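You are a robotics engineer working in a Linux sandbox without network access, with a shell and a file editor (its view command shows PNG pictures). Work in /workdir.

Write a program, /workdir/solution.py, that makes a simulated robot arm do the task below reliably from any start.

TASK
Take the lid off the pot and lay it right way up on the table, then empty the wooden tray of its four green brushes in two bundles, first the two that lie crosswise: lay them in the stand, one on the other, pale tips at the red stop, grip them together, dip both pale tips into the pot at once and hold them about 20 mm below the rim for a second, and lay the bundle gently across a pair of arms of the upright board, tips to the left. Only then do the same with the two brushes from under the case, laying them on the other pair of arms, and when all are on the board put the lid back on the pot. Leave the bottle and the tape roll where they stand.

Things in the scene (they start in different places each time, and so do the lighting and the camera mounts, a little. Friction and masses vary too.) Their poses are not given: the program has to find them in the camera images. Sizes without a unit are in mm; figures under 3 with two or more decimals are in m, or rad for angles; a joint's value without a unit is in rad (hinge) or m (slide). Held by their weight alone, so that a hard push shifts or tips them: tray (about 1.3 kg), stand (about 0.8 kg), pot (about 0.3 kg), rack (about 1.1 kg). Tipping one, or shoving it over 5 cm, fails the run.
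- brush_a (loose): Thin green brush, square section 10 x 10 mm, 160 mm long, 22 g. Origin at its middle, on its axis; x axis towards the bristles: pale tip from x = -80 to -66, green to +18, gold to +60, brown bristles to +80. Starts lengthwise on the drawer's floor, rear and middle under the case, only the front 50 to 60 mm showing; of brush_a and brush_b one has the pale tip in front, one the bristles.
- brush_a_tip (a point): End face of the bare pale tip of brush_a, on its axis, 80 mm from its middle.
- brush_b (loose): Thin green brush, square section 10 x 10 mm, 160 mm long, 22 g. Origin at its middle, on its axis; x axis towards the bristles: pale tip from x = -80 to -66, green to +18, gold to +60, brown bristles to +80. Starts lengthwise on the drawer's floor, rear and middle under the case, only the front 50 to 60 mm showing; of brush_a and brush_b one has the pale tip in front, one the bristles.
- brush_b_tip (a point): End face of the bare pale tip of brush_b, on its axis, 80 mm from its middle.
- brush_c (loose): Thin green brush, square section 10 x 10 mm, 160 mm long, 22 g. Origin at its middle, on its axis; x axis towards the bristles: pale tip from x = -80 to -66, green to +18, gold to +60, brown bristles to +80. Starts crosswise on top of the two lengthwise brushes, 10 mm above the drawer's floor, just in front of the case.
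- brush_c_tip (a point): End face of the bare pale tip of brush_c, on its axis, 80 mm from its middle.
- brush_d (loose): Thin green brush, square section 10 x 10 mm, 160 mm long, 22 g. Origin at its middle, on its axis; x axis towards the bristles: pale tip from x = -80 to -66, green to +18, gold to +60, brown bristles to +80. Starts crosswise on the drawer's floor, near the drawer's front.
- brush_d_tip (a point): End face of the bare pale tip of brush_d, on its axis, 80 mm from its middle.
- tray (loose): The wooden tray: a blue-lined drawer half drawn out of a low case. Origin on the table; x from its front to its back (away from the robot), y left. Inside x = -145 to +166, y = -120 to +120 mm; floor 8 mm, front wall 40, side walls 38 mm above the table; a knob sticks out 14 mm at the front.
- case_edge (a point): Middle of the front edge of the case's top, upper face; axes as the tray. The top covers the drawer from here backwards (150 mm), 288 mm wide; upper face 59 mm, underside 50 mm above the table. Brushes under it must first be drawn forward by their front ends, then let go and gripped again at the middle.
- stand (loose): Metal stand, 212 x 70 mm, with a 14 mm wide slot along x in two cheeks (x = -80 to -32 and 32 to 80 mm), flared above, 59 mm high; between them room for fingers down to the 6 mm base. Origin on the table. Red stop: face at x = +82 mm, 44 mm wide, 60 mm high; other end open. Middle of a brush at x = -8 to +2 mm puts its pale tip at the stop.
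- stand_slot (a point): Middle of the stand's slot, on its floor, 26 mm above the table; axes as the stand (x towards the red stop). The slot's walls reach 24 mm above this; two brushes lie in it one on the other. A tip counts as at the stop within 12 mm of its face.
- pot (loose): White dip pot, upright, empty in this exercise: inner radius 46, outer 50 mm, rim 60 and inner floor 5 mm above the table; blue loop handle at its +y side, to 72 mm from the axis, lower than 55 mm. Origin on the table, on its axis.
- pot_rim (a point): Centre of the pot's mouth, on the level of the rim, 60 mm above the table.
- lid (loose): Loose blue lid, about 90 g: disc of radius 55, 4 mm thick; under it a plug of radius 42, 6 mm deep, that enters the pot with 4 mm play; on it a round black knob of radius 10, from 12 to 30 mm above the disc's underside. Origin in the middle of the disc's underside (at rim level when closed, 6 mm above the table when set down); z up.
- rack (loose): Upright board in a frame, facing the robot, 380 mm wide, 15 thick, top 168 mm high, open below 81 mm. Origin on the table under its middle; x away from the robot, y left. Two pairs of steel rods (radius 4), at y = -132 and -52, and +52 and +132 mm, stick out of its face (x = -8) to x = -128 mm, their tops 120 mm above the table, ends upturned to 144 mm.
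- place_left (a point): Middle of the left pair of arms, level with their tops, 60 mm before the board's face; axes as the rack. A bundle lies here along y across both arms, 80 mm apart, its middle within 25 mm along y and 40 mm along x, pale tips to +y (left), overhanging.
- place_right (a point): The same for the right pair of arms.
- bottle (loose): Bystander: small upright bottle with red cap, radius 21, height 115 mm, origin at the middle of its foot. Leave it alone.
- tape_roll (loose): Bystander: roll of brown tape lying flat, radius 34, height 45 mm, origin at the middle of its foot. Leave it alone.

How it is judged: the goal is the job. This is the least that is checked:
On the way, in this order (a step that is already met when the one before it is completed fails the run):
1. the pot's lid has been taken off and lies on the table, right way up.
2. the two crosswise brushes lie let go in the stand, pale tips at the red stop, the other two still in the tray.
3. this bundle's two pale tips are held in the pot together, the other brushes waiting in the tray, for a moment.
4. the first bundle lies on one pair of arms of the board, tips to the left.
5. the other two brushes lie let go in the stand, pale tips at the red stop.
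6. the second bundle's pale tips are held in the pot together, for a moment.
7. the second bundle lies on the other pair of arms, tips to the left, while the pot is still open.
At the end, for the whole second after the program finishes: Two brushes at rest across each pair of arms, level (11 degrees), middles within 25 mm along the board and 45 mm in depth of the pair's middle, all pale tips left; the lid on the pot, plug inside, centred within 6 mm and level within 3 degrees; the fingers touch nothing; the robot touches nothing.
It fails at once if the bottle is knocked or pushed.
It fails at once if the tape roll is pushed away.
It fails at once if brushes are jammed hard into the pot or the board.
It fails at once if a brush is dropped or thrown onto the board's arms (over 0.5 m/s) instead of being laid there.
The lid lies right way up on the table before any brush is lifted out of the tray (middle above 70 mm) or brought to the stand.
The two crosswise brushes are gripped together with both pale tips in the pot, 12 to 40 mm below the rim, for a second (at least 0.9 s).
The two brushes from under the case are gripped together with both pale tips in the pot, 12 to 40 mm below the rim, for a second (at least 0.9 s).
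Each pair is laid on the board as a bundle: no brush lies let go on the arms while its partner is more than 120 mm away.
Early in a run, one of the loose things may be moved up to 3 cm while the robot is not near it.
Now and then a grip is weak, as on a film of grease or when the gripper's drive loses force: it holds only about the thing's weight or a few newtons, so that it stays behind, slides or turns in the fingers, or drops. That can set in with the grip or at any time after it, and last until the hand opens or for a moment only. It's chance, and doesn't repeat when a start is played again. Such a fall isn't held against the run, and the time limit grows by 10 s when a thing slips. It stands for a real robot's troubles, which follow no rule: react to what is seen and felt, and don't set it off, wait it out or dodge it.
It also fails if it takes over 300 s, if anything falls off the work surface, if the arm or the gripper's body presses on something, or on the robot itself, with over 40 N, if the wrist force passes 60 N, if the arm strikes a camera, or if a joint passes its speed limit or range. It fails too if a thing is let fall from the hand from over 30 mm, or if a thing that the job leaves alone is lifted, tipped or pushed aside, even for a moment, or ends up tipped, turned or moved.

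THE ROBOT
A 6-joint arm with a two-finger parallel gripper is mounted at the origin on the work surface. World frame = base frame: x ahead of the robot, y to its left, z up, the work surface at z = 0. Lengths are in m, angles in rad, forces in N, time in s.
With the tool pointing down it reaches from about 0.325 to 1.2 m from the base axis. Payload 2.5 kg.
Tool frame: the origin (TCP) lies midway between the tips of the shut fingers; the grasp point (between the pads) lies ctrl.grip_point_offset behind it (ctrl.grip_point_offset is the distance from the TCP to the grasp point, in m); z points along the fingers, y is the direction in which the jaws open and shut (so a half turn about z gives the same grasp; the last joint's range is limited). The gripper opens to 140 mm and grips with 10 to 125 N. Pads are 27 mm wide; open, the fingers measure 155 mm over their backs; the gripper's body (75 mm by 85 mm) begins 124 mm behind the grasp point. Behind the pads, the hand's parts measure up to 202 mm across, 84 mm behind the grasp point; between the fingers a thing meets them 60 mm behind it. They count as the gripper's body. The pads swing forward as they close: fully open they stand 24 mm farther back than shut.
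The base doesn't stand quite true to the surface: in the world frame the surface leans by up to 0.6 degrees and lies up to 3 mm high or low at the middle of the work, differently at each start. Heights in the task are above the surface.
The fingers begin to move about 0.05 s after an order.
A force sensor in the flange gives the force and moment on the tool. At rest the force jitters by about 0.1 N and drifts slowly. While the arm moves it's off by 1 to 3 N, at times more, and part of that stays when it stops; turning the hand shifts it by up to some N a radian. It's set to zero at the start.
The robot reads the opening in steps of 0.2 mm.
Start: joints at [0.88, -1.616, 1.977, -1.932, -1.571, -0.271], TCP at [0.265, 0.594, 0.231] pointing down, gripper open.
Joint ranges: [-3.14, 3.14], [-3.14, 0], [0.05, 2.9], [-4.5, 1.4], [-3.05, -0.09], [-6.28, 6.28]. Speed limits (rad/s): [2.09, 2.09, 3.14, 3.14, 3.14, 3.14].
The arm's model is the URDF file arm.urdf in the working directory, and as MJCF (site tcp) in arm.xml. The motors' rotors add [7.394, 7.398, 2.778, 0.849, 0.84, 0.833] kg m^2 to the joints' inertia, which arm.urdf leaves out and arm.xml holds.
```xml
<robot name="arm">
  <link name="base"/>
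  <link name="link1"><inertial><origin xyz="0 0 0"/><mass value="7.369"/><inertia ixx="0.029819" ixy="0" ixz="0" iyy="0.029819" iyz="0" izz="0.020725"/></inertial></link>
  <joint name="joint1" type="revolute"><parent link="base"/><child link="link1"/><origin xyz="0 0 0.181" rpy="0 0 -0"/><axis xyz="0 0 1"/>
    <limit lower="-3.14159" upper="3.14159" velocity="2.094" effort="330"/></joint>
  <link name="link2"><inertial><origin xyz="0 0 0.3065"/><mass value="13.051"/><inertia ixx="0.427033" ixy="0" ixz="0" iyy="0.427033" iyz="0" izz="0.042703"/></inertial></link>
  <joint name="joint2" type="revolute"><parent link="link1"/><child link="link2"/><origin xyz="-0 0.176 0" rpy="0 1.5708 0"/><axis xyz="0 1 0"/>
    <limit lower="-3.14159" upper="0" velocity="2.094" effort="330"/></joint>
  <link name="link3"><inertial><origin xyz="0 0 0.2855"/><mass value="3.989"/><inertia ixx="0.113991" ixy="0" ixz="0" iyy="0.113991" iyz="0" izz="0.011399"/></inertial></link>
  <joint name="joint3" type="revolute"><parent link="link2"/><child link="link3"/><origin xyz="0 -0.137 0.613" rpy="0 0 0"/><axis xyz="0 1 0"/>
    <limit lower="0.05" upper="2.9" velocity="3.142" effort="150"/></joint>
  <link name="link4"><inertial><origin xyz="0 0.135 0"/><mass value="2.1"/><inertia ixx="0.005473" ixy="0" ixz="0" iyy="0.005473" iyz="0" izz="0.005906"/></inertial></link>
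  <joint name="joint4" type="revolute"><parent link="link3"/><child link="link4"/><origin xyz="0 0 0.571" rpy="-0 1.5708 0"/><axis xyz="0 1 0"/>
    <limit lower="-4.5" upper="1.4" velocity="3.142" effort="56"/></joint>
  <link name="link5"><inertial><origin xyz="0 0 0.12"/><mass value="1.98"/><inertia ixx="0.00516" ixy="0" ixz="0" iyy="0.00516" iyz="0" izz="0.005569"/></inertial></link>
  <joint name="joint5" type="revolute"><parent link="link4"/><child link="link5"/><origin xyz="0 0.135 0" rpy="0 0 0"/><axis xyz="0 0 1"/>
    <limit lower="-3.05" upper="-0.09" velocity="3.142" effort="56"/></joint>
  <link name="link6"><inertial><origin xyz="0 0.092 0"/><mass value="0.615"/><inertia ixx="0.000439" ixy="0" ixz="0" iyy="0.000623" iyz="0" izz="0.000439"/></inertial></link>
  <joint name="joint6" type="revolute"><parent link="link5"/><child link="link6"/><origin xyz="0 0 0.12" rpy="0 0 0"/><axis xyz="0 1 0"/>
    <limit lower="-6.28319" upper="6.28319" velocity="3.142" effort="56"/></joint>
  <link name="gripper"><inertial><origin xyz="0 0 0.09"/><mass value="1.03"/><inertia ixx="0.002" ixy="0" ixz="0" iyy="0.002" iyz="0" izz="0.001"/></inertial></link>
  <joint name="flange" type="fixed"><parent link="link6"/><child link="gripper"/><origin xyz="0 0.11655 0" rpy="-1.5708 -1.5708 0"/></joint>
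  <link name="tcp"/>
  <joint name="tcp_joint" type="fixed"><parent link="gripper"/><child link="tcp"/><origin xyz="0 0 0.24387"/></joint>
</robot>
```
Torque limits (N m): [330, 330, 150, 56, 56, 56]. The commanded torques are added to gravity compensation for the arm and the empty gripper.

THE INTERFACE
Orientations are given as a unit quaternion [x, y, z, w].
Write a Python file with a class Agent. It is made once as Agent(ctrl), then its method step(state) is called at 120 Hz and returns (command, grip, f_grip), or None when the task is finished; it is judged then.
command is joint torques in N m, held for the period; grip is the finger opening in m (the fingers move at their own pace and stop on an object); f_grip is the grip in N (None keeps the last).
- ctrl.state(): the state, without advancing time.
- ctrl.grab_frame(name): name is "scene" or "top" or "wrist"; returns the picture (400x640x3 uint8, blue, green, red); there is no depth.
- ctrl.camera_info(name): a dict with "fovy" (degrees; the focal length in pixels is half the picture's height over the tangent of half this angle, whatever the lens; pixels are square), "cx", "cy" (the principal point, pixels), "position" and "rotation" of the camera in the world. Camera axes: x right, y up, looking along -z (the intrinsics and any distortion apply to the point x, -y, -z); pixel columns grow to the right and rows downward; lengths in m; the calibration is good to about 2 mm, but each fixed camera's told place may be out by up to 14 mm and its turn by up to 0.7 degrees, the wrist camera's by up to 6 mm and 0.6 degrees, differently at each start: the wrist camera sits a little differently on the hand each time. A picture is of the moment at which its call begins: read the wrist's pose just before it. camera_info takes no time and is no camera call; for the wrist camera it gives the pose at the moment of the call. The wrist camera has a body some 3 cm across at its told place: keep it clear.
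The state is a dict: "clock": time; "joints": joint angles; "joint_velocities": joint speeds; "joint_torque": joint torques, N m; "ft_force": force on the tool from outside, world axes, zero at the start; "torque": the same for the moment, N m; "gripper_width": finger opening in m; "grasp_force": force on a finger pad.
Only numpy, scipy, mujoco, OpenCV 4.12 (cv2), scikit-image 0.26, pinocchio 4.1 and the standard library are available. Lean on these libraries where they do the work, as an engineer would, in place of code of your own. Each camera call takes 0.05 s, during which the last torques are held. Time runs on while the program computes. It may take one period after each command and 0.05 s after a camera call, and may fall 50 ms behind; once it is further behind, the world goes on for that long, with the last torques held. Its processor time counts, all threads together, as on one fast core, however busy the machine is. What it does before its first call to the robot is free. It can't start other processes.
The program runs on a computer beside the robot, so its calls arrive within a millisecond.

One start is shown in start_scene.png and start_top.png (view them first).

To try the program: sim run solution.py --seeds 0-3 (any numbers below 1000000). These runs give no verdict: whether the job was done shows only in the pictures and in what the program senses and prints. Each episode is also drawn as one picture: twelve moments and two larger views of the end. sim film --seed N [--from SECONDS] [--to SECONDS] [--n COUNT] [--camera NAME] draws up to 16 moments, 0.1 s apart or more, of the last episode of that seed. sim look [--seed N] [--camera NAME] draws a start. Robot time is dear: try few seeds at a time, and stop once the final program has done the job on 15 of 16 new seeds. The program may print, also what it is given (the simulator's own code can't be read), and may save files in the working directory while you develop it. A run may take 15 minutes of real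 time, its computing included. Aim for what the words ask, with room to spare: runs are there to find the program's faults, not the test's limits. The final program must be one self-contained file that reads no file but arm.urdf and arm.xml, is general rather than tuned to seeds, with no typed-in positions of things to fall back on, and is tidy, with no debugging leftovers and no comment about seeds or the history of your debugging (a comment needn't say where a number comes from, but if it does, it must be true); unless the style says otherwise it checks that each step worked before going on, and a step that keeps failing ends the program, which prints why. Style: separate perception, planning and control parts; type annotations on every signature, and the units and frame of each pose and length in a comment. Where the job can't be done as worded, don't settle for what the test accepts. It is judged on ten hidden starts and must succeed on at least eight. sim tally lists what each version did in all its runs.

View /workdir/start_scene.png

View /workdir/start_top.png

```bash
cd /workdir; ls -la; cat arm.xml; sim --help; sim run --help; sim look --help; sim film --help; nproc; python3 --version
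```

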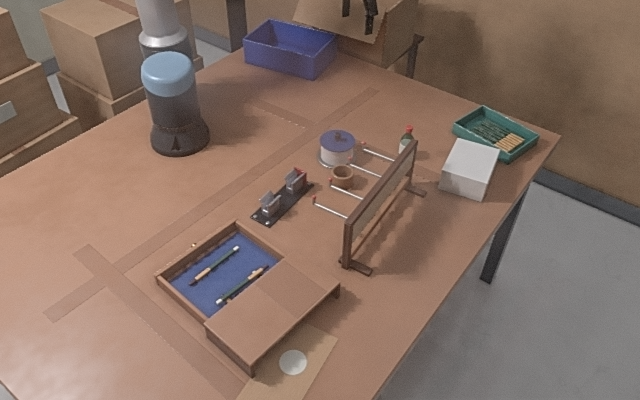

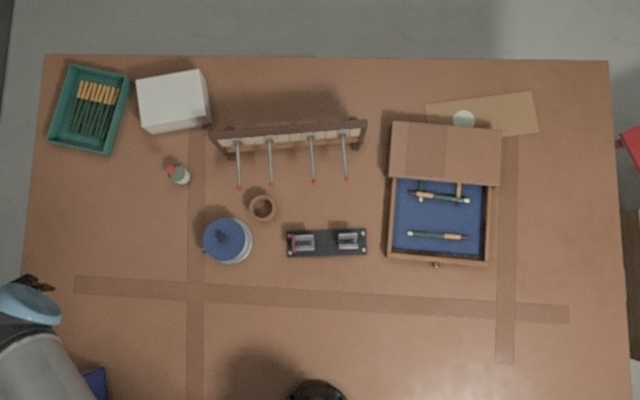

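```text
total 684
drwxr-xr-x  3 agent agent   4096 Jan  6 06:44 .
drwxr-xr-x 23 root  root    4096 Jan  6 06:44 ..
-rw-r--r--  1 agent agent   2862 Jan  1  1970 arm.urdf
-rw-r--r--  1 agent agent   1916 Jan  1  1970 arm.xml
drwxr-xr-x  2 agent agent   4096 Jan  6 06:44 pics
-rw-r--r--  1 agent agent 357317 Jan  1  1970 start_scene.png
-rw-r--r--  1 agent agent 316961 Jan  1  1970 start_top.png
<mujoco model="arm">
  <compiler angle="radian" eulerseq="XYZ"/>
  <worldbody>
    <body name="link1" pos="0 0 0.181" euler="0 0 -0">
      <joint name="joint1" axis="0 0 1" range="-3.14159 3.14159" armature="7.39"/>
      <inertial pos="0 0 0" mass="7.369" fullinertia="0.029819 0.029819 0.020725 0 0 0"/>
      <body name="link2" pos="-0 0.176 0" euler="0 1.5708 0">
        <joint name="joint2" axis="0 1 0" range="-3.14159 0" armature="7.4"/>
        <inertial pos="0 0 0.3065" mass="13.051" fullinertia="0.427033 0.427033 0.042703 0 0 0"/>
        <body name="link3" pos="0 -0.137 0.613" euler="0 0 0">
          <joint name="joint3" axis="0 1 0" range="0.05 2.9" armature="2.78"/>
          <inertial pos="0 0 0.2855" mass="3.989" fullinertia="0.113991 0.113991 0.011399 0 0 0"/>
          <body name="link4" pos="0 0 0.571" euler="-0 1.5708 0">
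            <joint name="joint4" axis="0 1 0" range="-4.5 1.4" armature="0.849"/>
            <inertial pos="0 0.135 0" mass="2.1" fullinertia="0.005473 0.005473 0.005906 0 0 0"/>
            <body name="link5" pos="0 0.135 0" euler="0 0 0">
              <joint name="joint5" axis="0 0 1" range="-3.05 -0.09" armature="0.84"/>
              <inertial pos="0 0 0.12" mass="1.98" fullinertia="0.00516 0.00516 0.005569 0 0 0"/>
              <body name="link6" pos="0 0 0.12" euler="0 0 0">
                <joint name="joint6" axis="0 1 0" range="-6.28319 6.28319" armature="0.833"/>
                <inertial pos="0 0.092 0" mass="0.615" fullinertia="0.000439 0.000623 0.000439 0 0 0"/>
                <body name="gripper" pos="0 0.11655 0" euler="-1.5708 -1.5708 0">
                  <inertial pos="0 0 0.090" mass="1.03" diaginertia="0.002 0.002 0.001"/>
                  <site name="tcp" pos="0 0 0.24387"/>
                </body>
              </body>
            </body>
          </body>
        </body>
      </body>
    </body>
  </worldbody>
</mujoco>usage: sim [-h] {run,look,film,tally} ...

positional arguments:
  {run,look,film,tally}

options:
  -h, --help            show this help message and exit
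usage: sim run [-h] [--seeds SEEDS] [--film] program

positional arguments:
  program

options:
  -h, --help     show this help message and exit
  --seeds SEEDS
  --film
usage: sim look [-h] [--seed SEED] [--camera CAMERA]

options:
  -h, --help       show this help message and exit
  --seed SEED
  --camera CAMERA
usage: sim film [-h] [--seed SEED] [--from START] [--to STOP] [--n N]
                [--camera CAMERA]

options:
  -h, --help       show this help message and exit
  --seed SEED
  --from START
  --to STOP
  --n N
  --camera CAMERA
4
Python 3.13.15
```

```bash
cd /workdir; for s in 1 2 3 4 5 6 7 8; do sim look --seed $s --camera top; done; sim look --seed 1 --camera wrist; sim look --seed 1; ls pics; sim tally
```

```text
picture: /workdir/pics/look_1.png
picture: /workdir/pics/look_2.png
picture: /workdir/pics/look_3.png
picture: /workdir/pics/look_4.png
picture: /workdir/pics/look_5.png
picture: /workdir/pics/look_6.png
picture: /workdir/pics/look_7.png
picture: /workdir/pics/look_8.png
picture: /workdir/pics/look_9.png
picture: /workdir/pics/look_10.png
look_1.png
look_10.png
look_2.png
look_3.png
look_4.png
look_5.png
look_6.png
look_7.png
look_8.png
look_9.png
no runs yet
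```

```bash
cd /workdir; python3 -c "
import cv2,numpy as np
ims=[cv2.imread(f'pics/look_{i}.png') for i in range(1,11)]
print([i.shape for i in ims])
cv2.imwrite('pics/m.png',np.vstack([np.hstack(ims[i:i+2]) for i in range(0,10,2)]))"
```

View /workdir/pics/m.png

```text
[(400, 640, 3), (400, 640, 3), (400, 640, 3), (400, 640, 3), (400, 640, 3), (400, 640, 3), (400, 640, 3), (400, 640, 3), (400, 640, 3), (400, 640, 3)]
```

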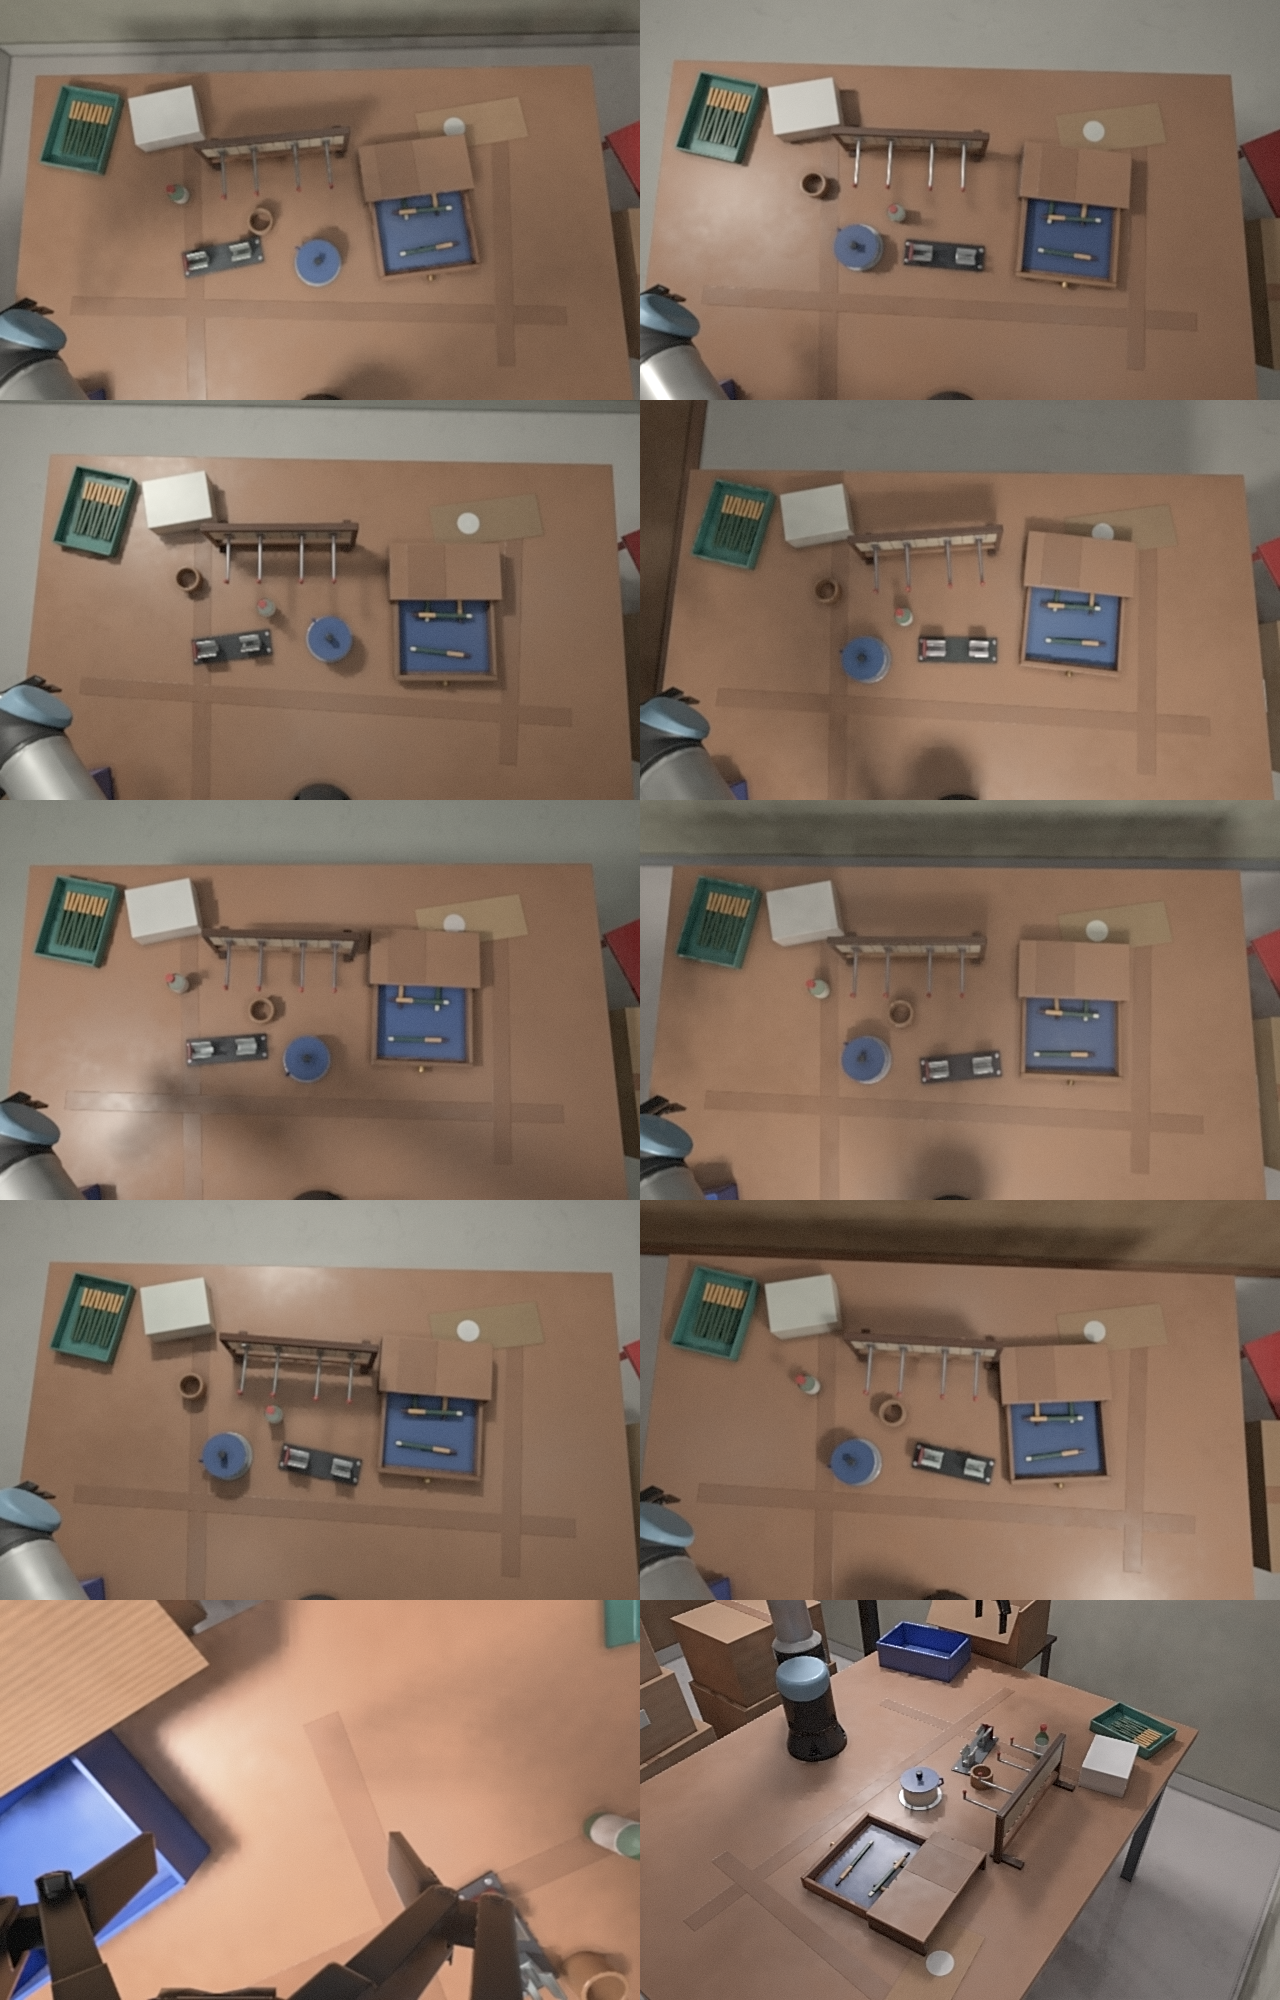

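```bash
mkdir -p /workdir/dev/d && cd /workdir; cat > dev/probe.py <<'EOF'
import numpy as np, mujoco, cv2, pickle, time
from scipy.spatial.transform import Rotation as Rot
DT=1/120
class Agent:
    def __init__(s,ctrl):
        s.c=ctrl; s.m=mujoco.MjModel.from_xml_path('arm.xml'); s.d=mujoco.MjData(s.m)
        print([a for a in dir(ctrl) if not a.startswith('_')], ctrl.grip_point_offset)
        s.st=ctrl.state(); print(s.st)
        s.q=np.array(s.st['joints']); s.qd=np.zeros(6); s.qdd=np.zeros(6); s.I=np.zeros(6); s.grip=.14
        p,R=s.fk(s.q); print(p,R)
        for n in ['scene','top','wrist']: print(n,ctrl.camera_info(n))
        ci=ctrl.camera_info('wrist'); print('cam in tool',R.T@(np.array(ci['position'])-p))
        s.log=[]; s.shots=[]; s.g=s.run()
    def fk(s,q):
        s.d.qpos[:]=q; mujoco.mj_kinematics(s.m,s.d); mujoco.mj_comPos(s.m,s.d)
        return s.d.site_xpos[0].copy(), s.d.site_xmat[0].reshape(3,3).copy()
    def ik(s,p,R,q):
        q=q.copy(); J=np.zeros((6,6))
        for i in range(100):
            p0,R0=s.fk(q); e=np.r_[p-p0,Rot.from_matrix(R@R0.T).as_rotvec()]
            if np.abs(e).max()<1e-7: break
            mujoco.mj_jacSite(s.m,s.d,J[:3],J[3:],0); dq=np.linalg.solve(J,e); q+=dq*min(1,.3/np.abs(dq).max())
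        return q
    def go(s,p,yaw,T=1.5,tilt=0):
        R=Rot.from_euler('z',yaw).as_matrix()@Rot.from_euler('y',tilt).as_matrix()@np.diag([1,-1,-1.])
        q0=s.q.copy(); q1=s.ik(np.array(p),R,q0); t0=s.st['clock']; D=q1-q0
        T=max(T,np.abs(D).max()*1.875/1.5)
        while True:
            u=min(1,(s.st['clock']-t0)/T)
            s.q=q0+D*(10*u**3-15*u**4+6*u**5); s.qd=D*(30*u**2-60*u**3+30*u**4)/T; s.qdd=D*(60*u-180*u**2+120*u**3)/T/T
            yield
            if u>=1: break
        yield from s.wait(.4)
        print('err mm',np.round((s.fk(s.st['joints'])[0]-p)*1e3,2),np.round(s.st['ft_force'],2),np.round(s.q,2))
    def wait(s,T):
        t0=s.st['clock']
        while s.st['clock']<t0+T: yield
    def shot(s,n):
        st=s.c.state(); ci=s.c.camera_info(n); im=s.c.grab_frame(n)
        s.shots.append((n,ci,im,np.array(st['joints']),st['gripper_width'])); yield
    def run(s):
        yield from s.shot('top'); yield from s.shot('scene')
        p,R=s.fk(s.q); ci=s.c.camera_info('wrist'); v=R.T@(np.array(ci['position'])-p)
        for yaw in [0,np.pi]:
          for p in ([.6,.2,.25],[.6,-.05,.25],[.6,-.3,.25],[.75,0.1,.28]):
            yield from s.go(p,yaw); yield from s.shot('wrist')
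        s.grip=0; yield from s.wait(1.5); yield from s.shot('wrist'); yield from s.shot('scene')
        s.grip=.03; yield from s.wait(1.); yield from s.shot('wrist')
        pickle.dump((s.shots,s.log),open('dev/d/probe.pkl','wb'))
    def step(s,st):
        s.st=st
        try: next(s.g)
        except StopIteration: return None
        st=s.c.state(); q=np.array(st['joints']); v=np.array(st['joint_velocities'])
        d=s.d; d.qpos[:]=q; d.qvel[:]=0; mujoco.mj_forward(s.m,d); g=d.qfrc_bias.copy(); d.qvel[:]=v; mujoco.mj_forward(s.m,d)
        M=np.zeros((6,6)); 
        for i in range(6): mujoco.mj_mulM(s.m,d,M[i],np.eye(6)[i])
        e=s.q-q; s.I+=e*DT
        w=25
        tau=M@(s.qdd+w*w*e+2*w*.9*(s.qd-v)+w*w*5*s.I)+d.qfrc_bias-g
        s.log.append(np.r_[st['clock'],s.q,q,v,tau,st['ft_force'],st['torque'],st['gripper_width'],st['grasp_force'],M@s.qdd+d.qfrc_bias-g,s.qd])
        return tau,s.grip,30.
EOF
time sim run dev/probe.py --seeds 1
```

```text
seed 1: ran (22.08 s)
  peaks (forces smoothed over 0.04 s; joint_speed as a share of its limit): {'wrist_N': 2.26, 'joint_speed': 0.5}
  printed:
    ['IKError', 'camera_info', 'grab_frame', 'grip_point_offset', 'state'] 0.0188
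    {'clock': 0.0, 'joints': array([ 0.88000488, -1.61593606,  1.97830701, -1.93161124, -1.57079759,
           -0.27099782]), 'joint_velocities': array([-2.70202432e-04,  2.81084502e-04, -1.24601672e-03, -7.13098791e-05,
            1.55431274e-03,  1.19973513e-03]), 'joint_torque': array([-4.31782496e-01, -3.97742692e+01, -4.47531600e+01, -4.28301165e+00,
           -2.72097094e-03,  1.23212504e-02]), 'ft_force': array([0., 0., 0.]), 'torque': array([0.00454761, 0.00303157, 0.00171359]), 'grasp_force': 0.0, 'gripper_width': 0.139988}
    [0.26455218 0.59311262 0.2303515 ] [[ 4.07567903e-01  9.13174365e-01 -9.91779755e-04]
     [ 9.13173661e-01 -4.07568900e-01 -1.20727376e-03]
     [-1.50667004e-03 -4.13621113e-04 -9.99998779e-01]]
    scene {'fovy': 41.02887424070823, 'cx': 320.7500229393841, 'cy': 191.57135423608804, 'position': array([ 1.189063  , -0.8629022 ,  1.02938205]), 'rotation': array([0.3899177 , 0.12503749, 0.2802633 , 0.86820637])}
    top {'fovy': 46.745938270954255, 'cx': 321.77318182288457, 'cy': 198.87305005934556, 'position': array([ 0.38498343, -0.00362451,  1.24252874]), 'rotation': array([-0.05810904,  0.0539538 ,  0.7121154 , -0.69757006])}
    wrist {'fovy': 59.40669903803177, 'cx': 314.7842477832538, 'cy': 198.474758095545, 'position': array([0.31770475, 0.65830115, 0.45437403]), 'rotation': array([-0.11742572,  0.02562624, -0.20698083,  0.97093431])}
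    cam in tool [ 0.0808542   0.02187608 -0.22415367]
    err mm [ 0.   -0.01 -0.  ] [-6.96  0.03  0.14] [ 0.04 -1.66  1.98 -1.89 -1.57  0.04]
    err mm [-0.    0.02  0.  ] [-6.74  0.55 -0.3 ] [-0.38 -1.71  2.03 -1.89 -1.57 -0.38]
    err mm [-0.02  0.02 -0.02] [-7.28  0.05  0.16] [-0.73 -1.59  1.92 -1.9  -1.57 -0.73]
    err mm [ 0.01  0.01 -0.  ] [-7.19 -0.38  0.12] [-0.1  -1.46  1.73 -1.84 -1.57 -0.1 ]
    err mm [ 0.   -0.   -0.01] [-0.47 11.17 -0.19] [ 0.04 -1.66  1.98 -1.89 -1.57 -3.1 ]
    err mm [ 0.01 -0.02 -0.  ] [-0.46 11.67 -0.36] [-0.38 -1.71  2.03 -1.89 -1.57 -3.52]
    err mm [-0.   -0.   -0.01] [-0.99 11.35 -0.39] [-0.73 -1.59  1.92 -1.9  -1.57 -3.87]
    err mm [0.   0.02 0.01] [-0.64 11.56  0.12] [-0.1  -1.46  1.73 -1.84 -1.57 -3.24]
seed 1 drawn, picture: /workdir/pics/film_1_1.png
1 run

real	0m43.083s
user	0m0.027s
sys	0m0.022s
```

```bash
cd /workdir; python3 -c "
import cv2,numpy as np,pickle
sh,log=pickle.load(open('dev/d/probe.pkl','rb'))
ims=[s[2] for s in sh[2:]]; ims+= [ims[0]*0]*(len(ims)%2)
cv2.imwrite('pics/m.png',np.vstack([np.hstack(ims[i:i+2]) for i in range(0,len(ims),2)]))
L=np.array(log); np.set_printoptions(precision=4,suppress=True,linewidth=200)
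print(np.abs(L[:,1:7]-L[:,7:13]).max(0))
print(L[:12,0])
print(L[-30:,7:13].std(0),L[-30:,13:19].std(0),L[-30:,19:25].std(0),L[-30:,25:31].std(0))
for j in range(6):
  qd=L[:,39+j]; m=np.abs(qd)>.02
  if m.sum()<10: continue
  A=np.c_[np.sign(qd),qd,np.ones(len(qd)),L[:,33+j]][m]; y=(L[:,19+j]-L[:,33+j])[m]
  x=np.linalg.lstsq(A,y,rcond=None)[0]; print(j,x,(y-A@x).std())
print(L[-310::8][:,[0,31,32]].T)
"; python3 -c "import matplotlib"
```

View /workdir/pics/m.png

```text
[0.0002 0.0001 0.0002 0.0001 0.0002 0.0002]
[0.05   0.1083 0.1167 0.125  0.1333 0.1417 0.15   0.1583 0.1667 0.175  0.1833 0.1917]
[0. 0. 0. 0. 0. 0.] [0.0007 0.0008 0.001  0.0008 0.001  0.0007] [0.3627 0.5649 0.3132 0.0479 0.0398 0.0288] [0.1319 0.1579 0.1629 0.0069 0.008  0.0024]
0 [ 0.104   4.5715 -0.0105 -0.0026] 0.4305374300688902
1 [ 0.0483  4.0511  0.0004 -0.0026] 0.5667783468254564
2 [ 0.0129  1.6895 -0.0019 -0.0106] 0.2820577754657389
3 [ 0.0009  0.5031 -0.0011 -0.0465] 0.04682170129985566
5 [ 0.0035  0.542  -0.0012 -0.011 ] 0.034788075094740266
[[18.     18.1167 18.1833 18.25   18.3167 18.3833 18.45   18.5167 18.5833 18.65   18.7167 18.7833 18.85   18.9167 18.9833 19.05   19.1167 19.1833 19.25   19.3167 19.3833 19.45   19.5167 19.5833
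  19.75   19.8167 19.8833 19.95   20.0167 20.0833 20.15   20.2167 20.2833 20.35   20.4167 20.4833 20.55   20.6167 20.6833]
 [ 0.14    0.14    0.136   0.1198  0.103   0.0864  0.0697  0.0531  0.0363  0.0198  0.003   0.      0.      0.      0.      0.      0.      0.      0.      0.      0.      0.      0.      0.
   0.      0.0079  0.0245  0.03    0.03    0.03    0.03    0.03    0.03    0.03    0.03    0.03    0.03    0.03    0.03  ]
 [ 0.      0.      0.      0.      0.      0.      0.      0.      0.      0.      0.      0.      0.      0.      0.      0.      0.      0.      0.      0.      0.      0.      0.      0.
   0.      0.      0.      0.      0.      0.      0.      0.      0.      0.      0.      0.      0.      0.      0.    ]]
Traceback (most recent call last):
  File "<string>", line 1, in <module>
    import matplotlib
ModuleNotFoundError: No module named 'matplotlib'
```

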